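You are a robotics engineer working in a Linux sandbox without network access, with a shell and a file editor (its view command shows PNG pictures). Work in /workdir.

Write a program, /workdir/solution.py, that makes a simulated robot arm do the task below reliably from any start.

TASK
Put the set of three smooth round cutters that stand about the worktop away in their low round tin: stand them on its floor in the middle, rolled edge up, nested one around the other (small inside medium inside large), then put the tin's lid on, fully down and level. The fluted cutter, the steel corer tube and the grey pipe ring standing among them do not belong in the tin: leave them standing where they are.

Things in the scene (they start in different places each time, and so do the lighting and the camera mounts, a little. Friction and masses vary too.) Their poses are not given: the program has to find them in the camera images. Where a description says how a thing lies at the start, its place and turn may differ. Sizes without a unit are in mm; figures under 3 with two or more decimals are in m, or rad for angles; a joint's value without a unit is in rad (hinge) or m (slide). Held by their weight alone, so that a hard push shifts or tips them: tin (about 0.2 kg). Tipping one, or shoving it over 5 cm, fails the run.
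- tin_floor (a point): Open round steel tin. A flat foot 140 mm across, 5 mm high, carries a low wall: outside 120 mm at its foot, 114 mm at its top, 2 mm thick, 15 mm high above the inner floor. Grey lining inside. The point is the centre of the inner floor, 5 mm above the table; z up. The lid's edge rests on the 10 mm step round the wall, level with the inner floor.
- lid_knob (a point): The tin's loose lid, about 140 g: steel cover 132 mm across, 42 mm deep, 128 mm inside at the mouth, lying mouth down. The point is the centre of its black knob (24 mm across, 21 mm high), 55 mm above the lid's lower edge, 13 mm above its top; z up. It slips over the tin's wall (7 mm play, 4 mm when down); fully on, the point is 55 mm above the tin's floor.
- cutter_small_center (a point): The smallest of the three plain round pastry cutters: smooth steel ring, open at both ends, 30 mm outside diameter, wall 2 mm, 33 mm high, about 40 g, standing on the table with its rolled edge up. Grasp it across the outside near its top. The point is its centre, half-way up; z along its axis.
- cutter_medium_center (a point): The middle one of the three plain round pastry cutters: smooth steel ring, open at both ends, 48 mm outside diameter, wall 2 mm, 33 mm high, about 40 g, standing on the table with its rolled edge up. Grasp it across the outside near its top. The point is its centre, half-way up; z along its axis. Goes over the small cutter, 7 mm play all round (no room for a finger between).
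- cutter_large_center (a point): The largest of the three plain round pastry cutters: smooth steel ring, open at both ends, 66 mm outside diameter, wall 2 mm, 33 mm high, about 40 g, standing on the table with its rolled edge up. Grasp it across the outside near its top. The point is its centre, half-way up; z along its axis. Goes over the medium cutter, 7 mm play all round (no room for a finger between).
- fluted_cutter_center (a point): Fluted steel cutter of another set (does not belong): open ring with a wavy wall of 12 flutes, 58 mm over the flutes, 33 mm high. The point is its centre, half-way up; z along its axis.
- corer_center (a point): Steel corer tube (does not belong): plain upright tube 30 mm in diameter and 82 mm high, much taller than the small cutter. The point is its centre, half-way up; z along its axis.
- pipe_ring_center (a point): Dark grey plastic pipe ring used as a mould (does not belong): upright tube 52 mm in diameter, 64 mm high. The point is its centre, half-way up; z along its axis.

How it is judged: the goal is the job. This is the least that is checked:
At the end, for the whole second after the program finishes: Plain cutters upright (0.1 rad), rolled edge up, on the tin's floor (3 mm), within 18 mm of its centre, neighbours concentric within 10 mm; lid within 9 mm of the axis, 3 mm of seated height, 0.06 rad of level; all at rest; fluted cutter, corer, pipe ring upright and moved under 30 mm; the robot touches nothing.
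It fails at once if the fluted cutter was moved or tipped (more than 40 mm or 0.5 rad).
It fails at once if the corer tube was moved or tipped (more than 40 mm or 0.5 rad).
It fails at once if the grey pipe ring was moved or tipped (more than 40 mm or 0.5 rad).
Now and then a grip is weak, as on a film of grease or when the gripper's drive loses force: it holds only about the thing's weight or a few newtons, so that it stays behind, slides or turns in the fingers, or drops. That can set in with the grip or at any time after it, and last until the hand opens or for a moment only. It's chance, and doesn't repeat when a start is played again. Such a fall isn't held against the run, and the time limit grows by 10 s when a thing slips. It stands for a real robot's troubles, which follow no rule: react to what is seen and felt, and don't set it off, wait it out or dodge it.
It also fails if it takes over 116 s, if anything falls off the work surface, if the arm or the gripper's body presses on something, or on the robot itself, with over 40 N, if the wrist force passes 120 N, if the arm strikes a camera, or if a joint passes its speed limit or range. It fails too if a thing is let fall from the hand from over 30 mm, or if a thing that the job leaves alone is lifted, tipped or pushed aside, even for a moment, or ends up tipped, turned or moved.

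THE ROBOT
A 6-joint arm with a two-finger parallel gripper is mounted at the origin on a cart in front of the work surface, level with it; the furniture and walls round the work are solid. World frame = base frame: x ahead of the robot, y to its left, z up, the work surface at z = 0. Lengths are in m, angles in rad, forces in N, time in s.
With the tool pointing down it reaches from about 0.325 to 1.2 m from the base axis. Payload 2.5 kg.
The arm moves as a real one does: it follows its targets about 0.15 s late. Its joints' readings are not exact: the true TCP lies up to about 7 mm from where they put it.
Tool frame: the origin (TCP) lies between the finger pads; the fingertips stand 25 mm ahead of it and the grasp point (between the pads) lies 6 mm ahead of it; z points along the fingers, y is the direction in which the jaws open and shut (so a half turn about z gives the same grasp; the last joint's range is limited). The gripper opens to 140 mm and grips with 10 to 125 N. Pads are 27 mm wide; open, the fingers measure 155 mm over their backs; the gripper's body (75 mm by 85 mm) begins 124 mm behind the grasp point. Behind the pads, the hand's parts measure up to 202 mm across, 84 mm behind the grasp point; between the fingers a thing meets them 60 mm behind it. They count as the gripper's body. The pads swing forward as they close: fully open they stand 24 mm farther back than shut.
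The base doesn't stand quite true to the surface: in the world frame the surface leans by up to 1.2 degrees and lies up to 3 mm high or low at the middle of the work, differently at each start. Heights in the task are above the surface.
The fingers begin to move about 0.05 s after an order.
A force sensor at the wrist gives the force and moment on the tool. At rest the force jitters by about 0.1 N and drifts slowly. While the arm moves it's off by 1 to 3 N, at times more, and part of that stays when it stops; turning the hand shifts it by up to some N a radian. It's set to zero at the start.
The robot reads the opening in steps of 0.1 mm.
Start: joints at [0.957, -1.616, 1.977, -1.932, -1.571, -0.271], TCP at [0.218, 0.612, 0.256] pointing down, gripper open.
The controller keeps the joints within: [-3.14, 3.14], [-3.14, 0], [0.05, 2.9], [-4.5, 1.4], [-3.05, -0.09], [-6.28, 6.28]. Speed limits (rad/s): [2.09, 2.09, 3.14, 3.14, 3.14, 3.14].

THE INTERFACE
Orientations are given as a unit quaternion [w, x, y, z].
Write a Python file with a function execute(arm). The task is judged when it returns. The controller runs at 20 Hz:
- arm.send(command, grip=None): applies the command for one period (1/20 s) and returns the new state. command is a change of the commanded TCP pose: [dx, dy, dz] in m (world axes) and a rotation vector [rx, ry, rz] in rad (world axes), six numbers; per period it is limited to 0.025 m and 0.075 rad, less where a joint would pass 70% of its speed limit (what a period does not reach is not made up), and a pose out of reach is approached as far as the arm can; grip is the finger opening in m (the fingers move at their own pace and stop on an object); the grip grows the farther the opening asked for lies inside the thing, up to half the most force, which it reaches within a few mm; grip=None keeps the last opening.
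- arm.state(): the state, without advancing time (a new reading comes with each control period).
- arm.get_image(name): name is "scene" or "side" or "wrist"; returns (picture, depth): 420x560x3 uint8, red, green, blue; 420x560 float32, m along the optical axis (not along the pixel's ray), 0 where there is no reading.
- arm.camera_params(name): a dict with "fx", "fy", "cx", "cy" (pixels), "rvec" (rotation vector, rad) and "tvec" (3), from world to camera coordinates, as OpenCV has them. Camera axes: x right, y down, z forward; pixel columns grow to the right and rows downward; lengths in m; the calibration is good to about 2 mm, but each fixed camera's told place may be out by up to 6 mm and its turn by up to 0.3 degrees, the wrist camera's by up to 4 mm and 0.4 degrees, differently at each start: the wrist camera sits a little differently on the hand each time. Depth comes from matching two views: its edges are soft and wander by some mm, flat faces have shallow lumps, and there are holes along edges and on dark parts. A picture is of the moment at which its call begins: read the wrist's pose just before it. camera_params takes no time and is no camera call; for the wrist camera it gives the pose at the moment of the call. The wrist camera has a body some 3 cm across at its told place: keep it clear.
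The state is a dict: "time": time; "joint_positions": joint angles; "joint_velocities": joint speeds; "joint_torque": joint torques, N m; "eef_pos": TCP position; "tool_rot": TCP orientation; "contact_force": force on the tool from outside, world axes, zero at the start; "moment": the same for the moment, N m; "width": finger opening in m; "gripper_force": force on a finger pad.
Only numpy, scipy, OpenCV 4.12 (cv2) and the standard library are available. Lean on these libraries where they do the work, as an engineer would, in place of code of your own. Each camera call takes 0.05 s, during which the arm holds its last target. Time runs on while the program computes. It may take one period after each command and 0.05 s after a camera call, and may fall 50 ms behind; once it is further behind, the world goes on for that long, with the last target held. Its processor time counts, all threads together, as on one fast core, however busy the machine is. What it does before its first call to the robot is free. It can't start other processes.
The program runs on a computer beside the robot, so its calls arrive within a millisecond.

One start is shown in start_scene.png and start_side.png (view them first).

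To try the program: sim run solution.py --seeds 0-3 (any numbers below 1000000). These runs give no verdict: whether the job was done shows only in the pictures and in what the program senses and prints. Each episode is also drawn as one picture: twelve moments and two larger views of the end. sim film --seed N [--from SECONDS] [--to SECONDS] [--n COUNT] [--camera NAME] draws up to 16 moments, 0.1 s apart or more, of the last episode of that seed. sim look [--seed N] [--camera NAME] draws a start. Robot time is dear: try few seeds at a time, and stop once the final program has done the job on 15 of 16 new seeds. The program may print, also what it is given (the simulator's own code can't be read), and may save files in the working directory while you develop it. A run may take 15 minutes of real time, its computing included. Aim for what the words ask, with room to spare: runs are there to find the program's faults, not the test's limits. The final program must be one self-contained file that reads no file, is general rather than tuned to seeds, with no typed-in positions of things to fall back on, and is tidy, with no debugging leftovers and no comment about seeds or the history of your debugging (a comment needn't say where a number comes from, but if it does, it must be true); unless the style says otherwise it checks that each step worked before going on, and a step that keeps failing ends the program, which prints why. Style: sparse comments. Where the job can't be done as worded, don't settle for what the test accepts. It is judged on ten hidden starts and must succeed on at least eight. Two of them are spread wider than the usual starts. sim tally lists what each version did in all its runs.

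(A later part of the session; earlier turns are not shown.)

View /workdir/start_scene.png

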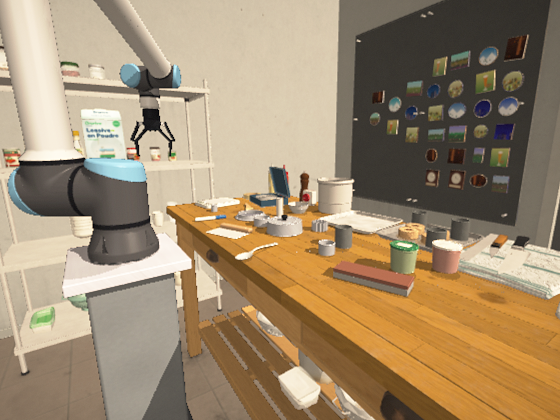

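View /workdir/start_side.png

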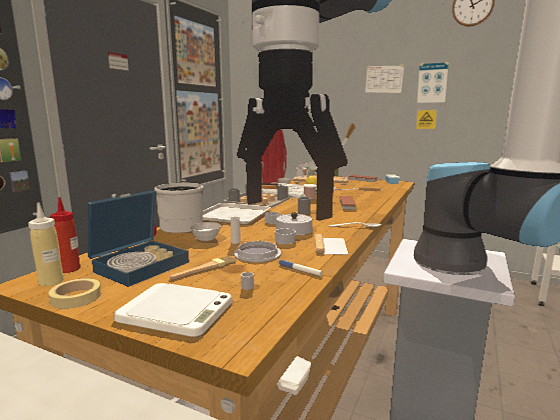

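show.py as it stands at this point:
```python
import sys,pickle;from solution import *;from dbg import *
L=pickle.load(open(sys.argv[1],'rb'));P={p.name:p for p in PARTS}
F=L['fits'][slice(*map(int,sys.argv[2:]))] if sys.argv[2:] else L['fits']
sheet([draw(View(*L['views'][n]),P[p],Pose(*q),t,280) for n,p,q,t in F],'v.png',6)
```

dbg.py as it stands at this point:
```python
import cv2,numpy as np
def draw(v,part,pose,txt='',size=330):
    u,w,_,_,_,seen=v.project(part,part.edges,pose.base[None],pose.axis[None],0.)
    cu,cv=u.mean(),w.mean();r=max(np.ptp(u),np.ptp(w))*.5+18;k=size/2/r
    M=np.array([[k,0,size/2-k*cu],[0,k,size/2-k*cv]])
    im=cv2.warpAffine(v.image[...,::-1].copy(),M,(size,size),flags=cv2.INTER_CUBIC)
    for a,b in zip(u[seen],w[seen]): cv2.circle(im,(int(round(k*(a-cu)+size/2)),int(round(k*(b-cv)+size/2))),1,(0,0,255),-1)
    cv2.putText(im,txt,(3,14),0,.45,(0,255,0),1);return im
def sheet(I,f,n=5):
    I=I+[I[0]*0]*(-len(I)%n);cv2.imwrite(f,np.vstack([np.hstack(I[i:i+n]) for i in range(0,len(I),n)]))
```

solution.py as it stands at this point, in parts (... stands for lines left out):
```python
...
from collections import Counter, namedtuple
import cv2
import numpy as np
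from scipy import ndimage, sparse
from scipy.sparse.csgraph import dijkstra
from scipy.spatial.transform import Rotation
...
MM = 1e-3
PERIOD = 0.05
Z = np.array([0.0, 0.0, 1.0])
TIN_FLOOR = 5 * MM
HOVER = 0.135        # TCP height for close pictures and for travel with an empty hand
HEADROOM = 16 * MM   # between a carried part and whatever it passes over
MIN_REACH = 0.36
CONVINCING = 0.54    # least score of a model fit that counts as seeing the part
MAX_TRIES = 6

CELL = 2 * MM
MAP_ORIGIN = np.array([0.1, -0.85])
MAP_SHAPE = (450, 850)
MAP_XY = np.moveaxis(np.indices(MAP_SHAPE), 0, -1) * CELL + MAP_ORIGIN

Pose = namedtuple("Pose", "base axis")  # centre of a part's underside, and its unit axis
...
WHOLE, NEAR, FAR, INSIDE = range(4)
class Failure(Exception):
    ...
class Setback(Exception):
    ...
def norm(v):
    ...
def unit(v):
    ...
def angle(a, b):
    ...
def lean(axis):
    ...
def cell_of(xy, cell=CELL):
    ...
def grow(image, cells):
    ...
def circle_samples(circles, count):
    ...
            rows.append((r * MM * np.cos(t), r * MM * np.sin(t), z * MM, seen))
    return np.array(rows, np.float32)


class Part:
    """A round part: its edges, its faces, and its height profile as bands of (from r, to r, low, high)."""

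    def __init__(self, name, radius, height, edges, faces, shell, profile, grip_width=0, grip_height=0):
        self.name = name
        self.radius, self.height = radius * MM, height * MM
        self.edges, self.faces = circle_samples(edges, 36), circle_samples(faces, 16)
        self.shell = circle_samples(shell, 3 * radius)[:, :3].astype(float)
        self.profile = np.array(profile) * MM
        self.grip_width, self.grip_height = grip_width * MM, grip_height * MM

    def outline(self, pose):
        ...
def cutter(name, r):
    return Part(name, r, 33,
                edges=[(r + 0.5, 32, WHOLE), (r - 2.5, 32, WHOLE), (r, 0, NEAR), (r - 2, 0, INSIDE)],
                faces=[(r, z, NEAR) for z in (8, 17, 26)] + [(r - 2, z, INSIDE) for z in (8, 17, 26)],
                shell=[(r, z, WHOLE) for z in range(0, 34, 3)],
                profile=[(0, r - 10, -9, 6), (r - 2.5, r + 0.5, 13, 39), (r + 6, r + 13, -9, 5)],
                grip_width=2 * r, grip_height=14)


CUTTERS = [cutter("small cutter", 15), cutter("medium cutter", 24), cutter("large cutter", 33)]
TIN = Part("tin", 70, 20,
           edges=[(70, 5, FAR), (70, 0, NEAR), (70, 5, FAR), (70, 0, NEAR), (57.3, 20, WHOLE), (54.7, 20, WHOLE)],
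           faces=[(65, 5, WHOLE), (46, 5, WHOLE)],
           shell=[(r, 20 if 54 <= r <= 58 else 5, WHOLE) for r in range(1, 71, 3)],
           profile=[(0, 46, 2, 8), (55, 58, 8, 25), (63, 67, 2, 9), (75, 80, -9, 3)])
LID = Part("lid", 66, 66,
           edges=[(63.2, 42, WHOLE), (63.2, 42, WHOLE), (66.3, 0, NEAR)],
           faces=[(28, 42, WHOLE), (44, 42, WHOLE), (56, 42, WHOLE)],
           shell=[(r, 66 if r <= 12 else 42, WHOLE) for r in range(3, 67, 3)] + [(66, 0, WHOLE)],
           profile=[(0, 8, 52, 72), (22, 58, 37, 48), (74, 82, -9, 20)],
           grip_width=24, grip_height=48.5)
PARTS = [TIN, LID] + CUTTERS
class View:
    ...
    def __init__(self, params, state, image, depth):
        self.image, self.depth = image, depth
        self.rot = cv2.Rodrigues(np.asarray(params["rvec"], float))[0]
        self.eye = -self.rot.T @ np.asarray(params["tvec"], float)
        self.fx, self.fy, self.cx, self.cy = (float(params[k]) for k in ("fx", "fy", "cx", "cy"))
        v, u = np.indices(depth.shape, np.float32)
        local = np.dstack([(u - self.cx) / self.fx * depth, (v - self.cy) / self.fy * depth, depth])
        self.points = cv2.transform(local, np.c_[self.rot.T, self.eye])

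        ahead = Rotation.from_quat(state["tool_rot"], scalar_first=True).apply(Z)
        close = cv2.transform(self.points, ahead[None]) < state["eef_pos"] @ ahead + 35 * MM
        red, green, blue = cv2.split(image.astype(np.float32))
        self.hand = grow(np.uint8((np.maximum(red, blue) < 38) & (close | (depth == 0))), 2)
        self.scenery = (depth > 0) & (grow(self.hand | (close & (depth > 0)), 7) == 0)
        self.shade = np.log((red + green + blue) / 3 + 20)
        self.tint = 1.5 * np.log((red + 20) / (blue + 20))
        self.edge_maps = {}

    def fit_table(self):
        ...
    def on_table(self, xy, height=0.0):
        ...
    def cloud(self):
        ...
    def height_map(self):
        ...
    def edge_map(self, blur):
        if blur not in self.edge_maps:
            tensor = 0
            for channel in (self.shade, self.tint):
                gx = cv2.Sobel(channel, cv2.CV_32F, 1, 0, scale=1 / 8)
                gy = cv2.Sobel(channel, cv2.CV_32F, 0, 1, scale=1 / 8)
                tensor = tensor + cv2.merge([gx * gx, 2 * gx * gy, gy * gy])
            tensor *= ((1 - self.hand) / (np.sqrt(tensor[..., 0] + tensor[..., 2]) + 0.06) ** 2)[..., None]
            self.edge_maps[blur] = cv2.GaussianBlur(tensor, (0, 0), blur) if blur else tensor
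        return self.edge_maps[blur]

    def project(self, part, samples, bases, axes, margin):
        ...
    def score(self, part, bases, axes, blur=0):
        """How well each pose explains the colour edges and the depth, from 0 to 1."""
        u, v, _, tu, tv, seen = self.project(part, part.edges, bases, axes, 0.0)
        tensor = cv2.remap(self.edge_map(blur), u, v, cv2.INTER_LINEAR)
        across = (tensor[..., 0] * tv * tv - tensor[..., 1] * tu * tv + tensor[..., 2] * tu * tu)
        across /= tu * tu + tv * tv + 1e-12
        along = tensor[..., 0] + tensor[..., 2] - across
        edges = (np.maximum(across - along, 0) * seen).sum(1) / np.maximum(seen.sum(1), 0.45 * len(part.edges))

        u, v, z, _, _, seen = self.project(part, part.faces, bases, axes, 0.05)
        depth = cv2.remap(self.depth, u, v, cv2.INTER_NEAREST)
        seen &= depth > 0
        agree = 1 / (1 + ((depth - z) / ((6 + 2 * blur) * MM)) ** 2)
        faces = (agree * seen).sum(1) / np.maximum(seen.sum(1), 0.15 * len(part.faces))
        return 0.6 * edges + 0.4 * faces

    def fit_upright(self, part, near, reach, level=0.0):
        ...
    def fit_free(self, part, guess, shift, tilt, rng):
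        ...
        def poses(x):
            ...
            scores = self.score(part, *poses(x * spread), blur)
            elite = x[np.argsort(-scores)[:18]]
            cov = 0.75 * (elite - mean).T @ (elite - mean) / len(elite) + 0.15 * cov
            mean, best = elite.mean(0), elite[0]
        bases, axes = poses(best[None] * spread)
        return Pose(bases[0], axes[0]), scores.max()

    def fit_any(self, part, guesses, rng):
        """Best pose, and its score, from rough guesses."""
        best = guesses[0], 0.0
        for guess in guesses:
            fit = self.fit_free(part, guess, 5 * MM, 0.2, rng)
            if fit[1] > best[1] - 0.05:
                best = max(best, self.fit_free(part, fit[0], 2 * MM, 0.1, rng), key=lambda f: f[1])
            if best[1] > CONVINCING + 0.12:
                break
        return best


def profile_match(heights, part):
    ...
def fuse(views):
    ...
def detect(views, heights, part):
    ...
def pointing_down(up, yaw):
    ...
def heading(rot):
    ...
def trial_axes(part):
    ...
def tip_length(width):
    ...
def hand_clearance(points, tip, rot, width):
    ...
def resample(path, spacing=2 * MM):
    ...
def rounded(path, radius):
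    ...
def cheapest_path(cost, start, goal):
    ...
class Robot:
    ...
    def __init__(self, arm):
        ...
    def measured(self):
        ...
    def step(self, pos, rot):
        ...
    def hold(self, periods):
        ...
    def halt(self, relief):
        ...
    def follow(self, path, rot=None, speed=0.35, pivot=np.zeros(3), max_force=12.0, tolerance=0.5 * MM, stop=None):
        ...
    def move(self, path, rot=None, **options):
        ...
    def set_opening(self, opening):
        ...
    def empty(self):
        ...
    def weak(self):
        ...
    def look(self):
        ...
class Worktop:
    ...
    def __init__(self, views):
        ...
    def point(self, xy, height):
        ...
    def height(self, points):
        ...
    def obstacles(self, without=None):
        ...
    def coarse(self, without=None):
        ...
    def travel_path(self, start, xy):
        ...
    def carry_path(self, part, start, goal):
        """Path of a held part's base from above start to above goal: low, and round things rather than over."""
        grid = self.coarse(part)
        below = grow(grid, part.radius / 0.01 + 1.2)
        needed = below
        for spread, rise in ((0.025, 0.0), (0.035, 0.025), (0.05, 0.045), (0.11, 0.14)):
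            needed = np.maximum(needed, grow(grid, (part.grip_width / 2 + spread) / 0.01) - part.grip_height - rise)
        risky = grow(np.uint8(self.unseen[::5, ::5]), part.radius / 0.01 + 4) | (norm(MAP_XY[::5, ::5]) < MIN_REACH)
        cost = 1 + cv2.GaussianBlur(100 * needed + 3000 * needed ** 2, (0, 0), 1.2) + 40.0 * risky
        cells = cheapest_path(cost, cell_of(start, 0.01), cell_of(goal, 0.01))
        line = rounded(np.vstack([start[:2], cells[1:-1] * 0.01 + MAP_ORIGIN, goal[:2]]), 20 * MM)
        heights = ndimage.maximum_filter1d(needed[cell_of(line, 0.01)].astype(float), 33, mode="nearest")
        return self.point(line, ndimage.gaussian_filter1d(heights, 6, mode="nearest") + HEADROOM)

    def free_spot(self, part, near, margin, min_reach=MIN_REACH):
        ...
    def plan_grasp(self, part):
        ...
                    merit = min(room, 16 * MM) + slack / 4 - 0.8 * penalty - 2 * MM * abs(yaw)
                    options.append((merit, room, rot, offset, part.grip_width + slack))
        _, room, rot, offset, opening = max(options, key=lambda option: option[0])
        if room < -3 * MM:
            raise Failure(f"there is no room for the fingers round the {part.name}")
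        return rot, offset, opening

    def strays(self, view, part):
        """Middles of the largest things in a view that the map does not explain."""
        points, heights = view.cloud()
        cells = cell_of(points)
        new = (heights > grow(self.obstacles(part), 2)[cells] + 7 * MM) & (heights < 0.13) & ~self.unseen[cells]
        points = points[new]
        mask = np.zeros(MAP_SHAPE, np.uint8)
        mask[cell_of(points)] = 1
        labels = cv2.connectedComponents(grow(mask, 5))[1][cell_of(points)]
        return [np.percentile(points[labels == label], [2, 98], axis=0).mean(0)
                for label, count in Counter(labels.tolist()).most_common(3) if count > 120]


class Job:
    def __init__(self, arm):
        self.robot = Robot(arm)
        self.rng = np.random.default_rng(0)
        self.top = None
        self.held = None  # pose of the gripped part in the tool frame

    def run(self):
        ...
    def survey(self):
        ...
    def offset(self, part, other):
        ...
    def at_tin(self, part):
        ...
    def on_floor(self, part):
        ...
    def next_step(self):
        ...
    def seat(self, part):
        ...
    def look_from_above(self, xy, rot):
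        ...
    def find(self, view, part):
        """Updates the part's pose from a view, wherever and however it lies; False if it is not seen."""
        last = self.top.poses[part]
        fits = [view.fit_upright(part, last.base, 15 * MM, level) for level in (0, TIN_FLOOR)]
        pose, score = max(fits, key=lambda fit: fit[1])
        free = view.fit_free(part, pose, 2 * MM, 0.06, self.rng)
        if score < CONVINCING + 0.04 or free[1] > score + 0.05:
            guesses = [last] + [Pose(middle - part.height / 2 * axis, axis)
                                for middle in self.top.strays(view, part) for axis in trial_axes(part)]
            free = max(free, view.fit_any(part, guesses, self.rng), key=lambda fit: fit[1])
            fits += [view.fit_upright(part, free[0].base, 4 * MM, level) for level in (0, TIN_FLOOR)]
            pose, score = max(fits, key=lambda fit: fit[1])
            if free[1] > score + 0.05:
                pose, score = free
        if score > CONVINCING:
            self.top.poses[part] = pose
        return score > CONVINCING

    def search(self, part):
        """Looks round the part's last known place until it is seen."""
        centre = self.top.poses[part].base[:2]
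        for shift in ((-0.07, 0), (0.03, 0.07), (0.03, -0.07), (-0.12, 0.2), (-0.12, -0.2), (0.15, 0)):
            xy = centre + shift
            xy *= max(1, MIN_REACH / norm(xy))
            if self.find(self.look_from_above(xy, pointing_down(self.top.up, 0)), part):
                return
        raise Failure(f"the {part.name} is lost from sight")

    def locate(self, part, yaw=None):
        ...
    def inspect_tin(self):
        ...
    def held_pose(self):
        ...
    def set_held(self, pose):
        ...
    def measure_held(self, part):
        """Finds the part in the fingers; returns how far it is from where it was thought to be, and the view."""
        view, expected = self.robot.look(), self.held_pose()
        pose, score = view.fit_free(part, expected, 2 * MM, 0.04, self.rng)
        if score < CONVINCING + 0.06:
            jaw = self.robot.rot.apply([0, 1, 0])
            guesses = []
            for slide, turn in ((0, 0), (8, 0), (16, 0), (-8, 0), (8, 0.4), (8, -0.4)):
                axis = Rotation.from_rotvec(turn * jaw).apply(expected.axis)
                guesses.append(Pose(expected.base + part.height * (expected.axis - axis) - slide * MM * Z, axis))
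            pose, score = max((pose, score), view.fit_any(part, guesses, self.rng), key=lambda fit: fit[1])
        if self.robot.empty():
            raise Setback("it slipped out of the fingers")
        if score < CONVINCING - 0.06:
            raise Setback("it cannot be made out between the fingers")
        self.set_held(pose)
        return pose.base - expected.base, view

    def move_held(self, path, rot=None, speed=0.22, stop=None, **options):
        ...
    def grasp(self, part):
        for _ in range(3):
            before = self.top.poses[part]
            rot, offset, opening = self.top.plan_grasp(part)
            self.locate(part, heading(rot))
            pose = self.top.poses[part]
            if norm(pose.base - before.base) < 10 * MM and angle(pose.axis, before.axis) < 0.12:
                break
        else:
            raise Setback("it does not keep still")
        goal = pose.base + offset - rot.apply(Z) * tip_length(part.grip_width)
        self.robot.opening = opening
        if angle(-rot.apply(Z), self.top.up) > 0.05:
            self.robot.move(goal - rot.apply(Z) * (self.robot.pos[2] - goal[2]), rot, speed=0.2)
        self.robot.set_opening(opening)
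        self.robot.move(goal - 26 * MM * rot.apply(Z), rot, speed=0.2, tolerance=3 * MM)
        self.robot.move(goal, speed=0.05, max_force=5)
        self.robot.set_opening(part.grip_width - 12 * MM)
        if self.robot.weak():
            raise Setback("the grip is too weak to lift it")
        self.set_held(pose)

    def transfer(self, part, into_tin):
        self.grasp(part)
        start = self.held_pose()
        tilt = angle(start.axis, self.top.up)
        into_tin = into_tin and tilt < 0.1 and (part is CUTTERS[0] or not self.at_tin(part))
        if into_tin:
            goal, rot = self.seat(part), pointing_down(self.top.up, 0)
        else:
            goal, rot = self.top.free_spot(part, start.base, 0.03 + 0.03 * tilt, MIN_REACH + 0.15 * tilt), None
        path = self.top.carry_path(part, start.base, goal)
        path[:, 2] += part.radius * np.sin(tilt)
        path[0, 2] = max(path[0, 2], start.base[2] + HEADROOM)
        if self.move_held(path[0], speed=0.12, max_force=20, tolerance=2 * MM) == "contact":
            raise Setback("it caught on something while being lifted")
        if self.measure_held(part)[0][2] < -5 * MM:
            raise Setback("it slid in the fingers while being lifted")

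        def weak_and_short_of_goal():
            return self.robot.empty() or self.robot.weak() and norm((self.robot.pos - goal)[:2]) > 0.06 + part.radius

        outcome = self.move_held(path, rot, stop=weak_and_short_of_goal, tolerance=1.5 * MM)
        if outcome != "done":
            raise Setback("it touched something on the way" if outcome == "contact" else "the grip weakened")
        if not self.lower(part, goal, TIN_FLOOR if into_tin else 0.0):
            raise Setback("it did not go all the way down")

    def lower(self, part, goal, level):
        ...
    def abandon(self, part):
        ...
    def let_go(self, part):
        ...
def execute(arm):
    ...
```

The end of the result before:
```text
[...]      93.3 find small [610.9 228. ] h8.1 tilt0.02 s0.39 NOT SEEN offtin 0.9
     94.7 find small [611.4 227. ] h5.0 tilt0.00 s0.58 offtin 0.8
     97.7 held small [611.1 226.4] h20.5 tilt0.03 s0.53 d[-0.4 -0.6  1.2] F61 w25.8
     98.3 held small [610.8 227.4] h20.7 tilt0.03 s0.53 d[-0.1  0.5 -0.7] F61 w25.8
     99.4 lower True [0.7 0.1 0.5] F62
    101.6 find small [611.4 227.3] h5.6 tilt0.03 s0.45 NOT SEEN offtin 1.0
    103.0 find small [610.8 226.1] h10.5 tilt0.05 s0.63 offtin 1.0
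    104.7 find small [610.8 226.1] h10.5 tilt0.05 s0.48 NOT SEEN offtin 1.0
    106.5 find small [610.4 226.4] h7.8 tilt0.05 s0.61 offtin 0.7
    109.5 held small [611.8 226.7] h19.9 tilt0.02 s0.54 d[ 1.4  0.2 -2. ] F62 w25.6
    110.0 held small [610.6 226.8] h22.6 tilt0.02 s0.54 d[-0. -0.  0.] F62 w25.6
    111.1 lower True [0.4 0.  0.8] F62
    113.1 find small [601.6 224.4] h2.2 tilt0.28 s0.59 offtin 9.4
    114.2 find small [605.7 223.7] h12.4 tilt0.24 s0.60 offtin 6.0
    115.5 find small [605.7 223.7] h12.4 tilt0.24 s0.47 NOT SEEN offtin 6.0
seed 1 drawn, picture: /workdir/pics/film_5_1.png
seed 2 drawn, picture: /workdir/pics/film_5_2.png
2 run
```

```bash
cd /workdir; ls -la d; python3 show.py d/r752733.pkl; python3 - <<'E'
import pickle;from solution import *;from dbg import *
L=pickle.load(open('d/r752733.pkl','rb'))
R=[]
for k in (3,7):
    v=View(*L['views'][L['fits'][k][0]]);v.fit_table()
    H=(v.points-v.on_table(v.points))[...,2]
    h=cv2.applyColorMap(np.clip(H/.045*255,0,255).astype('u1'),cv2.COLORMAP_TURBO)
    R+=[cv2.resize(a[155:265,245:355],(420,420),interpolation=cv2.INTER_CUBIC) for a in (v.image[...,::-1],h)]
cv2.imwrite('v.png',np.vstack([cv2.imread('v.png'),np.hstack(R)]))
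E
```

View /workdir/v.png

```text
total 75696
drwxr-xr-x 2 agent agent     4096 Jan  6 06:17 .
drwxr-xr-x 4 agent agent     4096 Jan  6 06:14 ..
-rw-r--r-- 1 agent agent  4940205 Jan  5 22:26 p0.pkl
-rw-r--r-- 1 agent agent 18119188 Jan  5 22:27 p1_1.pkl
-rw-r--r-- 1 agent agent 26355017 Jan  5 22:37 p2.pkl
-rw-r--r-- 1 agent agent 28080331 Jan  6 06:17 r752733.pkl
```

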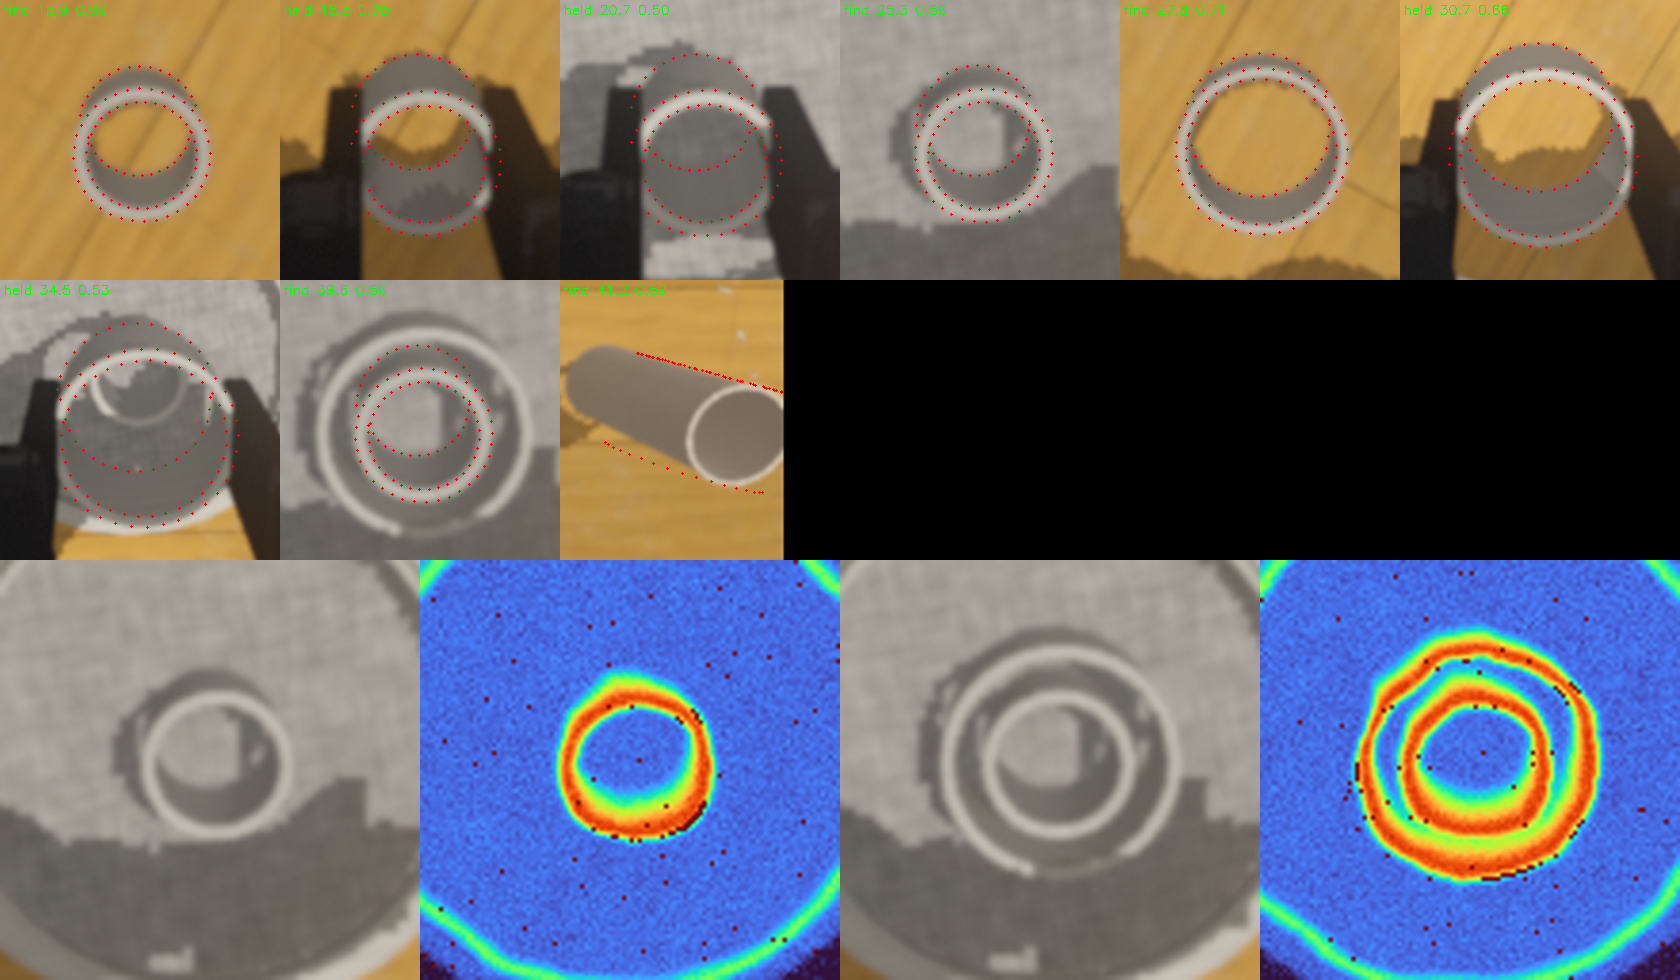

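```bash
cd /workdir; cat > ed.py <<'E'
class Ed:
    def __init__(s,f='solution.py'): s.f=f;s.s=open(f).read()
    def r(s,a,b):
        assert s.s.count(a)==1,(s.s.count(a),a);s.s=s.s.replace(a,b)
    def between(s,a,b,n):
        i=s.s.index(a);j=s.s.index(b,i);s.s=s.s[:i]+n+s.s[j:]
    def save(s): open(s.f,'w').write(s.s)
E
python3 - <<'E'
from ed import *
e=Ed()
e.r("np.maximum(red, blue) < 38","np.maximum(red, blue) < 50")
e.r("+ 0.06) ** 2)[..., None]","+ 0.035) ** 2)[..., None]")
e.r("edges, faces, shell, profile,","edges, faces, crest, shell, profile,")
e.r("        self.shell = ","        self.crest = circle_samples([(*crest, WHOLE)], 24)\n        self.shell = ")
e.r("                shell=[(r, z,","                crest=(r - 1, 33),\n                shell=[(r, z,")
e.r("           shell=[(r, 20","           crest=(56, 20),\n           shell=[(r, 20")
e.r("           shell=[(r, 66","           crest=(54, 42),\n           shell=[(r, 66")
e.r("        self.edge_maps = {}\n","        self.nearest = cv2.erode(np.where(depth > 0, depth, np.float32(9)), np.ones((5, 5), np.uint8))\n        self.edge_maps = {}\n")
e.r("        return 0.6 * edges + 0.4 * faces\n",'''
        excess, seen = self.crest_excess(part, bases, axes)
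        crest = (seen / (1 + (excess / ((6 + 2 * blur) * MM)) ** 2)).sum(1) / np.maximum(seen.sum(1), 10)
        return 0.55 * edges + 0.3 * faces + 0.15 * crest

    def crest_excess(self, part, bases, axes):
        """How much nearer than the model the top of the part is seen, all the way round."""
        u, v, z, _, _, seen = self.project(part, part.crest, bases, axes, 0.0)
        return z - cv2.remap(self.nearest, u, v, cv2.INTER_NEAREST), seen

    def confirms(self, part, pose):
        """Whether the top of the part is where the pose puts it, and nowhere higher."""
        excess, seen = self.crest_excess(part, pose.base[None], pose.axis[None])
        if seen.mean() < 0.6:
            return False
        low, middle, high = np.percentile(excess[seen], [20, 60, 90])
        return low > -10 * MM and middle > -4 * MM and high < 4.5 * MM
''')
e.between("    def strays","        mask = np.zeros",'''    def plausible(self, part, pose):
        """A part neither floats, nor sinks into the table, nor shares its place with the clutter."""
        points = part.outline(pose)
        heights, cells = self.height(points), cell_of(points)
        support = self.obstacles(part)[cells].max()
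        return -8 * MM < heights.min() < support + 8 * MM and np.mean(self.clutter[cells] > heights + 8 * MM) < 0.15

    def strays(self, view, part):
        """Middles of the largest things in a view that the map does not explain."""
        points, heights = view.cloud()
        cells = cell_of(points)
        known = np.maximum(grow(self.obstacles(part), 2), grow(self.clutter, 5))
        solid = (view.depth - view.nearest)[view.scenery] < 10 * MM
        points = points[solid & (heights > known[cells] + 7 * MM) & (heights < 0.13) & ~self.unseen[cells]]
''')
e.r("if count > 120]","if count > 100]")
e.r("def fit_any(self, part, guesses, rng):","def fit_any(self, part, guesses, rng, plausible=lambda part, pose: True):")
e.r('''                best = max(best, self.fit_free(part, fit[0], 2 * MM, 0.1, rng), key=lambda f: f[1])
            if best[1] > CONVINCING + 0.12:''','''                fit = self.fit_free(part, fit[0], 2 * MM, 0.1, rng)
                if fit[1] > best[1] and plausible(part, fit[0]):
                    best = fit
            if best[1] > CERTAIN:''')
e.r("CONVINCING = 0.54    # least score of a model fit that counts as seeing the part\n","CONVINCING = 0.5     # least score of a model fit that counts as seeing the part\nCERTAIN = 0.72       # score at which no better fit is looked for\n")
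e.between("        last = self.top.poses[part]\n","    def search",'''        def standing(near, reach):
            fits = [view.fit_upright(part, near, reach, level) for level in (0, TIN_FLOOR)]
            pose, score = max(fits, key=lambda fit: fit[1] * view.confirms(part, fit[0]))
            return pose if score > CONVINCING and view.confirms(part, pose) else None

        last = self.top.poses[part]
        pose = standing(last.base, 15 * MM)
        if pose is None:
            guesses = [last] + [Pose(middle - part.height / 2 * axis, axis)
                                for middle in self.top.strays(view, part) for axis in trial_axes(part)]
            free, score = view.fit_any(part, guesses, self.rng, self.top.plausible)
            if score < CONVINCING + (0.05 if self.at_tin(part) else 0.12):
                return False
            pose = standing(free.base, 6 * MM) or free
        self.top.poses[part] = pose
        return True

''')
e.r("        if score < CONVINCING + 0.06:\n            jaw","        unchanged = view.score(part, expected.base[None], expected.axis[None])[0]\n        if unchanged > max(score - 0.02, CONVINCING):\n            pose = expected\n        elif score < CERTAIN:\n            jaw")
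e.r("if score < CONVINCING - 0.06:","if score < CONVINCING:")
e.r("        self.held = None  # pose of the gripped part in the tool frame\n","        self.held = None  # pose of the gripped part in the tool frame\n        self.jaw_middle = 0.0  # where the camera sees the middle between the pads, along the tool's y\n")
e.r("goal = pose.base + offset - rot.apply(Z) * tip_length(part.grip_width)","goal = pose.base + offset - rot.apply([0, self.jaw_middle, tip_length(part.grip_width)])")
e.r('''while being lifted")

''','''while being lifted")
        self.jaw_middle = np.clip((self.held.base + part.height * self.held.axis)[1], -6 * MM, 6 * MM)

''')
e.r("part.radius / 0.01 + 1.2","part.radius / 0.01 + 1.8")
e.r("((0.025, 0.0), (0.035, 0.025), (0.05, 0.045), (0.11, 0.14))","((0.03, 0.0), (0.04, 0.025), (0.055, 0.045), (0.11, 0.14))")
e.save()
h=Ed('hook.py');h.r("_d=detect","def _late(r,b,*a):\n    if b.state['time']>114: raise Failure('DEV late')\n_wrap(Robot,'step',_late)\n_d=detect");h.save()
E
cat > t3.py <<'E'
import pickle,sys;from solution import *
np.set_printoptions(precision=1,suppress=True)
L=pickle.load(open(sys.argv[1],'rb'));P={p.name:p for p in PARTS};rng=np.random.default_rng(0)
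F=L['fits'];F.append((F[7][0],'medium cutter',F[7][2],'find x'))
for n,p,q,t in F:
    v=View(*L['views'][n]);v.fit_table();p=P[p];q=Pose(*q)
    if t[0]=='f':
        for lv in (0,.005):
            u,s=v.fit_upright(p,q.base,.015,lv);ex,se=v.crest_excess(p,u.base[None],u.axis[None])
            print(t,p.name,lv,'%.2f'%s,v.confirms(p,u),np.percentile(ex[se],[20,60,90])*1e3)
    else:
        u,s=v.fit_free(p,q,.002,.04,rng);print(t,p.name,'%.2f %.2f'%(s,v.score(p,q.base[None],q.axis[None])[0]),(u.base-q.base)*1e3)
o=pickle.load(open('d/p2.pkl','rb'));S,M,Lg=CUTTERS
for i,p,xy in [(0,TIN,(.617,.226)),(12,LID,(.517,-.159)),(12,M,(.43,-.01)),(12,Lg,(.43,-.01)),(12,M,(.61,-.08))]:
    v=View(*o[i][1:]);v.fit_table();u,s=v.fit_upright(p,np.array(xy),.015);ex,se=v.crest_excess(p,u.base[None],u.axis[None])
    print(p.name,'%.2f'%s,v.confirms(p,u),np.percentile(ex[se],[20,60,90])*1e3)
E
python3 t3.py d/r752733.pkl
```

```text
find 15.9 0.69 small cutter 0 0.80 True [-0.2  0.5  1.2]
find 15.9 0.69 small cutter 0.005 0.70 False [-5.3 -4.7 -4.1]
held 18.8 0.65 small cutter 0.76 0.76 [-0.  -0.1  1.2]
held 20.7 0.50 small cutter 0.61 0.60 [ 0.4  0.8 -0.2]
find 25.3 0.56 small cutter 0 0.57 False [4.7 5.4 6.1]
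find 25.3 0.56 small cutter 0.005 0.68 True [-0.3  0.3  1. ]
find 27.8 0.71 medium cutter 0 0.81 True [-0.1  0.3  1.3]
find 27.8 0.71 medium cutter 0.005 0.71 False [-5.7 -4.8 -4.5]
held 30.7 0.66 medium cutter 0.75 0.75 [ 0.  -0.   0.1]
held 34.5 0.53 medium cutter 0.60 0.60 [ 0.  -0.1  0.5]
find 39.6 0.56 small cutter 0 0.56 False [5.  5.4 5.8]
find 39.6 0.56 small cutter 0.005 0.67 True [0.1 0.6 0.8]
find 41.2 0.59 medium cutter 0 0.18 False [-33.    8.   39.5]
find 41.2 0.59 medium cutter 0.005 0.16 False [-38.3   6.4  33.9]
find x medium cutter 0 0.53 False [5.  5.6 6.2]
find x medium cutter 0.005 0.64 True [-0.2  0.6  1.1]
tin 0.78 True [0.3 0.8 1.1]
lid 0.83 True [1.7 2.1 2.6]
medium cutter 0.39 True [-4.4 -0.8  0.3]
large cutter 0.34 False [-24.9  -1.2   0.7]
medium cutter 0.40 False [10.2 29.2 30.4]
```

```bash
cd /workdir; sed -i 's/crest=(54, 42)/crest=(54, 43)/' solution.py; cat solution.py hook.py > dev.py; sim run dev.py --seeds 1-4
```

```text
seed 1: ran (63.68 s, 0.78 s of it while the program computed)
  peaks (forces smoothed over 0.04 s; joint_speed as a share of its limit): {'wrist_N': 16.79, 'joint_speed': 0.49}
  printed:
    tin [ 567.1 -217. ] 0.72; lid [463.3 265.6] 0.84; small [616.8 -11.4] 0.62; mediu [526.4 400.6] 0.78; large [445. -13.] 0.78
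     15.9 find small [619.1  -9.5] h0.0 tilt0.00 s0.81 
     18.8 held small [622.8  -9. ] h28.3 tilt0.01 s0.75 d[3.6 0.5 0.8] F62 w25.4
     20.6 held small [ 571.3 -218.4] h36.1 tilt0.04 s0.59 d[ 0.   1.4 -0.1] F62 w25.4
     22.2 lower True [ 0.5 -0.3  0.9] F62
     23.7 find small [ 571.3 -222.2] h5.0 tilt0.00 s0.66 offtin 1.8
     26.2 find mediu [535.  399.1] h0.0 tilt0.00 s0.80 
     29.1 held mediu [535.1 399.2] h37.3 tilt0.00 s0.73 d[0. 0. 0.] F62 w44.7
     32.9 held mediu [ 570.7 -220.3] h54.4 tilt0.02 s0.61 d[-0.5  0.4  0.3] F62 w44.7
     35.0 lower True [ 0.6 -0.4  0.4] F62
     36.6 find small [ 571.2 -222.5] h5.0 tilt0.00 s0.68 offtin 2.1
     36.6 find mediu [ 571.6 -221.9] h5.0 tilt0.00 s0.64 offtin 1.6
     37.9 find large [441.7 -12.2] h0.0 tilt0.00 s0.77 
    large cutter: it slipped out of the fingers
     42.1 find large [441.5 -11.9] h0.0 tilt0.00 s0.78 
     42.9 find large [440.7 -12.6] h0.0 tilt0.00 s0.77 
     45.8 held large [441.6 -13. ] h40.9 tilt0.02 s0.77 d[ 0.8 -0.4  0.1] F63 w63.0
     47.6 held large [ 571.3 -219.9] h54.1 tilt0.02 s0.64 d[0. 0. 0.] F63 w63.0
     49.7 lower True [ 0.3 -0.2  0.2] F63
     51.2 find small [ 571.3 -222.2] h5.0 tilt0.00 s0.68 offtin 1.8
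     51.2 find mediu [ 571.7 -221.8] h5.0 tilt0.00 s0.66 offtin 1.5
     51.2 find large [ 571.4 -221.1] h5.0 tilt0.00 s0.60 offtin 0.7
     53.3 find lid [464.9 264.7] h0.0 tilt0.00 s0.83 
     56.1 held lid [465.7 263.7] h24.3 tilt0.02 s0.77 d[ 0.7 -1.   0.2] F61 w18.2
     58.9 held lid [ 571.1 -219.1] h54.2 tilt0.03 s0.78 d[0. 0. 0.] F61 w18.2
     61.0 lower True [ 0.4 -0.3  0.2] F61
     62.4 find lid [ 570.3 -220.3] h5.0 tilt0.00 s0.80 offtin 0.7
    Done: the cutters are nested in the tin and the lid is on.
    d/r752733.pkl
seed 2: ran (59.06 s, 0.46 s of it while the program computed)
  peaks (forces smoothed over 0.04 s; joint_speed as a share of its limit): {'wrist_N': 16.29, 'joint_speed': 0.49}
  printed:
    tin [609.8 224.6] 0.76; lid [ 510.2 -153.8] 0.88; small [ 585.2 -299.8] 0.65; mediu [661.9   3.3] 0.74; large [ 350.2 -445.7] 0.74
     15.1 find small [ 587.4 -301.7] h0.0 tilt0.00 s0.80 
     17.9 held small [ 587.3 -302.4] h18.3 tilt0.02 s0.78 d[-0.2 -0.7  0.9] F61 w25.8
     21.3 held small [610.6 225.8] h36.2 tilt0.02 s0.63 d[0. 0. 0.] F61 w25.8
     22.8 lower True [0.6 0.  1. ] F62
     24.2 find small [611.3 226.5] h5.0 tilt0.00 s0.66 offtin 0.8
     25.6 find mediu [664.1   2.8] h0.0 tilt0.00 s0.80 
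     28.4 held mediu [664.7   3. ] h20.4 tilt0.00 s0.81 d[0.5 0.2 0.5] F62 w44.2
     30.0 held mediu [611.  225.5] h54.1 tilt0.01 s0.65 d[0. 0. 0.] F62 w44.2
     32.0 lower True [0.8 0.1 0.6] F62
     33.5 find small [611.4 226.3] h5.0 tilt0.00 s0.67 offtin 1.4
     33.5 find mediu [611.5 226.1] h5.0 tilt0.00 s0.65 offtin 1.6
     36.2 find large [ 349.3 -443.8] h0.0 tilt0.00 s0.80 
     39.1 held large [ 349.6 -444.7] h46.3 tilt0.02 s0.81 d[ 0.1 -0.7  0.6] F63 w63.0
     43.8 held large [611.3 225.1] h54.6 tilt0.01 s0.72 d[ 0.4 -0.3  0.3] F63 w63.0
     45.8 lower True [ 0.6 -0.   0.9] F63
     47.2 find small [611.4 226.3] h5.0 tilt0.00 s0.68 offtin 1.1
     47.2 find mediu [611.7 226.3] h5.0 tilt0.00 s0.67 offtin 1.3
     47.2 find large [611.4 226.4] h5.0 tilt0.00 s0.65 offtin 1.0
     49.0 find lid [ 510.8 -154.3] h0.0 tilt0.00 s0.86 
     51.9 held lid [ 511.9 -154.6] h36.2 tilt0.02 s0.84 d[ 1.1 -0.2  0.3] F61 w18.4
     54.5 held lid [610.4 225.7] h54.2 tilt0.02 s0.80 d[0. 0. 0.] F61 w18.4
     56.5 lower True [0.5 0.  0.3] F61
     57.8 find lid [609.9 226.1] h5.0 tilt0.00 s0.82 offtin 1.1
    Done: the cutters are nested in the tin and the lid is on.
    d/r659662.pkl
seed 3: ran (61.26 s, 0.91 s of it while the program computed)
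  peaks (forces smoothed over 0.04 s; joint_speed as a share of its limit): {'wrist_N': 18.57, 'joint_speed': 0.49}
  printed:
    tin [393.6 310.3] 0.71; lid [ 606.9 -240.9] 0.83; small [471.4 -84.9] 0.70; mediu [605.  -1.] 0.68; large [ 489.7 -458.8] 0.81
     14.9 find small [467.6 -83.9] h0.0 tilt0.00 s0.73 
     18.1 held small [468.4 -83.1] h39.9 tilt0.03 s0.72 d[0.6 0.8 1. ] F61 w26.2
     20.7 held small [396.9 309.2] h36.1 tilt0.03 s0.54 d[-0.3 -0.  -0. ] F61 w26.2
     22.2 lower True [0.8 0.3 1.2] F61
     23.7 find small [396.8 309.5] h5.0 tilt0.00 s0.52 offtin 0.8
     25.4 find mediu [607.1  -1.1] h0.0 tilt0.00 s0.74 
     28.2 held mediu [608.2  -0.6] h17.3 tilt0.01 s0.73 d[1.  0.5 0.9] F62 w43.7
     30.8 held mediu [397.4 309. ] h54.0 tilt0.01 s0.50 d[0. 0. 0.] F62 w43.7
     32.7 lower True [0.9 0.3 1.2] F62
     34.2 find small [397.  309.6] h5.0 tilt0.00 s0.53 offtin 0.7
     34.2 find mediu [396.7 309.6] h5.0 tilt0.00 s0.52 offtin 0.5
     37.1 find large [ 486.2 -458.5] h0.0 tilt0.00 s0.77 
     40.2 held large [ 487.  -459.6] h42.4 tilt0.01 s0.71 d[ 0.8 -1.1 -0. ] F63 w62.8
     44.8 held large [397.4 309. ] h54.2 tilt0.02 s0.57 d[0. 0. 0.] F63 w62.8
     46.8 lower True [0.7 0.2 0.5] F63
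     48.3 find small [396.7 309.5] h5.0 tilt0.00 s0.52 offtin 0.8
     48.3 find mediu [396.7 309.6] h5.0 tilt0.00 s0.52 offtin 0.7
     48.3 find large [397.1 309.9] h5.0 tilt0.00 s0.51 offtin 0.9
     50.6 find lid [ 605.8 -239.7] h0.0 tilt0.00 s0.80 
     53.3 held lid [ 606.8 -239.5] h15.2 tilt0.01 s0.80 d[1.  0.1 0.3] F61 w18.1
     56.6 held lid [396.3 308.8] h54.2 tilt0.01 s0.76 d[0. 0. 0.] F61 w18.1
     58.6 lower True [0.7 0.2 0.5] F61
     60.0 find lid [396.2 309.7] h5.0 tilt0.00 s0.76 offtin 0.4
    Done: the cutters are nested in the tin and the lid is on.
    d/r564825.pkl
seed 4: ran (53.43 s, 0.42 s of it while the program computed)
  peaks (forces smoothed over 0.04 s; joint_speed as a share of its limit): {'wrist_N': 16.68, 'joint_speed': 0.5}
  printed:
    tin [543.2  65.4] 0.70; lid [ 554.8 -114.2] 0.84; small [412.5 301.9] 0.74; mediu [715.8  39.1] 0.76; large [ 620. -329.] 0.68
     15.0 find small [416.  300.7] h0.0 tilt0.00 s0.81 
     18.0 held small [416.8 301.4] h42.5 tilt0.02 s0.80 d[0.7 0.6 1.9] F61 w25.8
     20.1 held small [540.5  65.2] h35.7 tilt0.01 s0.63 d[0. 0. 0.] F61 w25.8
     21.5 lower True [ 0.7 -0.1  1.8] F62
     23.0 find small [540.9  64.1] h5.0 tilt0.00 s0.63 offtin 0.5
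     24.2 find mediu [712.8  39.8] h0.0 tilt0.00 s0.81 
     27.1 held mediu [713.6  40.2] h39.6 tilt0.01 s0.80 d[0.7 0.4 1.3] F62 w45.3
     28.5 held mediu [541.3  64.5] h53.8 tilt0.01 s0.60 d[0. 0. 0.] F62 w45.3
     30.5 lower True [ 0.8 -0.1  1.3] F62
     31.9 find small [540.9  63.9] h5.0 tilt0.00 s0.65 offtin 0.6
     31.9 find mediu [540.7  63.6] h5.0 tilt0.00 s0.64 offtin 0.9
     33.7 find large [ 618.6 -326.2] h0.0 tilt0.00 s0.80 
     36.6 held large [ 619.7 -326.6] h37.3 tilt0.01 s0.83 d[ 0.9 -0.3  1.9] F63 w62.7
     39.9 held large [539.7  63.2] h53.9 tilt0.01 s0.69 d[0. 0. 0.] F63 w62.7
     41.8 lower True [ 0.4 -0.1  2.1] F63
     43.3 find small [540.8  64.1] h5.0 tilt0.00 s0.65 offtin 0.5
     43.3 find mediu [541.1  63.9] h5.0 tilt0.00 s0.65 offtin 0.7
     43.3 find large [540.7  63.6] h5.0 tilt0.00 s0.62 offtin 1.0
     44.5 find lid [ 555.4 -117.3] h0.0 tilt0.00 s0.84 
     47.1 held lid [ 556.2 -117.2] h15.8 tilt0.01 s0.81 d[0.8 0.1 1.1] F61 w18.6
     48.8 held lid [540.   63.6] h54.1 tilt0.01 s0.79 d[0. 0. 0.] F61 w18.6
     50.8 lower True [ 0.8 -0.1  1.1] F61
     52.1 find lid [540.6  63.6] h5.0 tilt0.00 s0.81 offtin 1.0
    Done: the cutters are nested in the tin and the lid is on.
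    d/r705242.pkl
seed 1 drawn, picture: /workdir/pics/film_9_1.png
seed 2 drawn, picture: /workdir/pics/film_9_2.png
seed 3 drawn, picture: /workdir/pics/film_9_3.png
seed 4 drawn, picture: /workdir/pics/film_9_4.png
4 run
```

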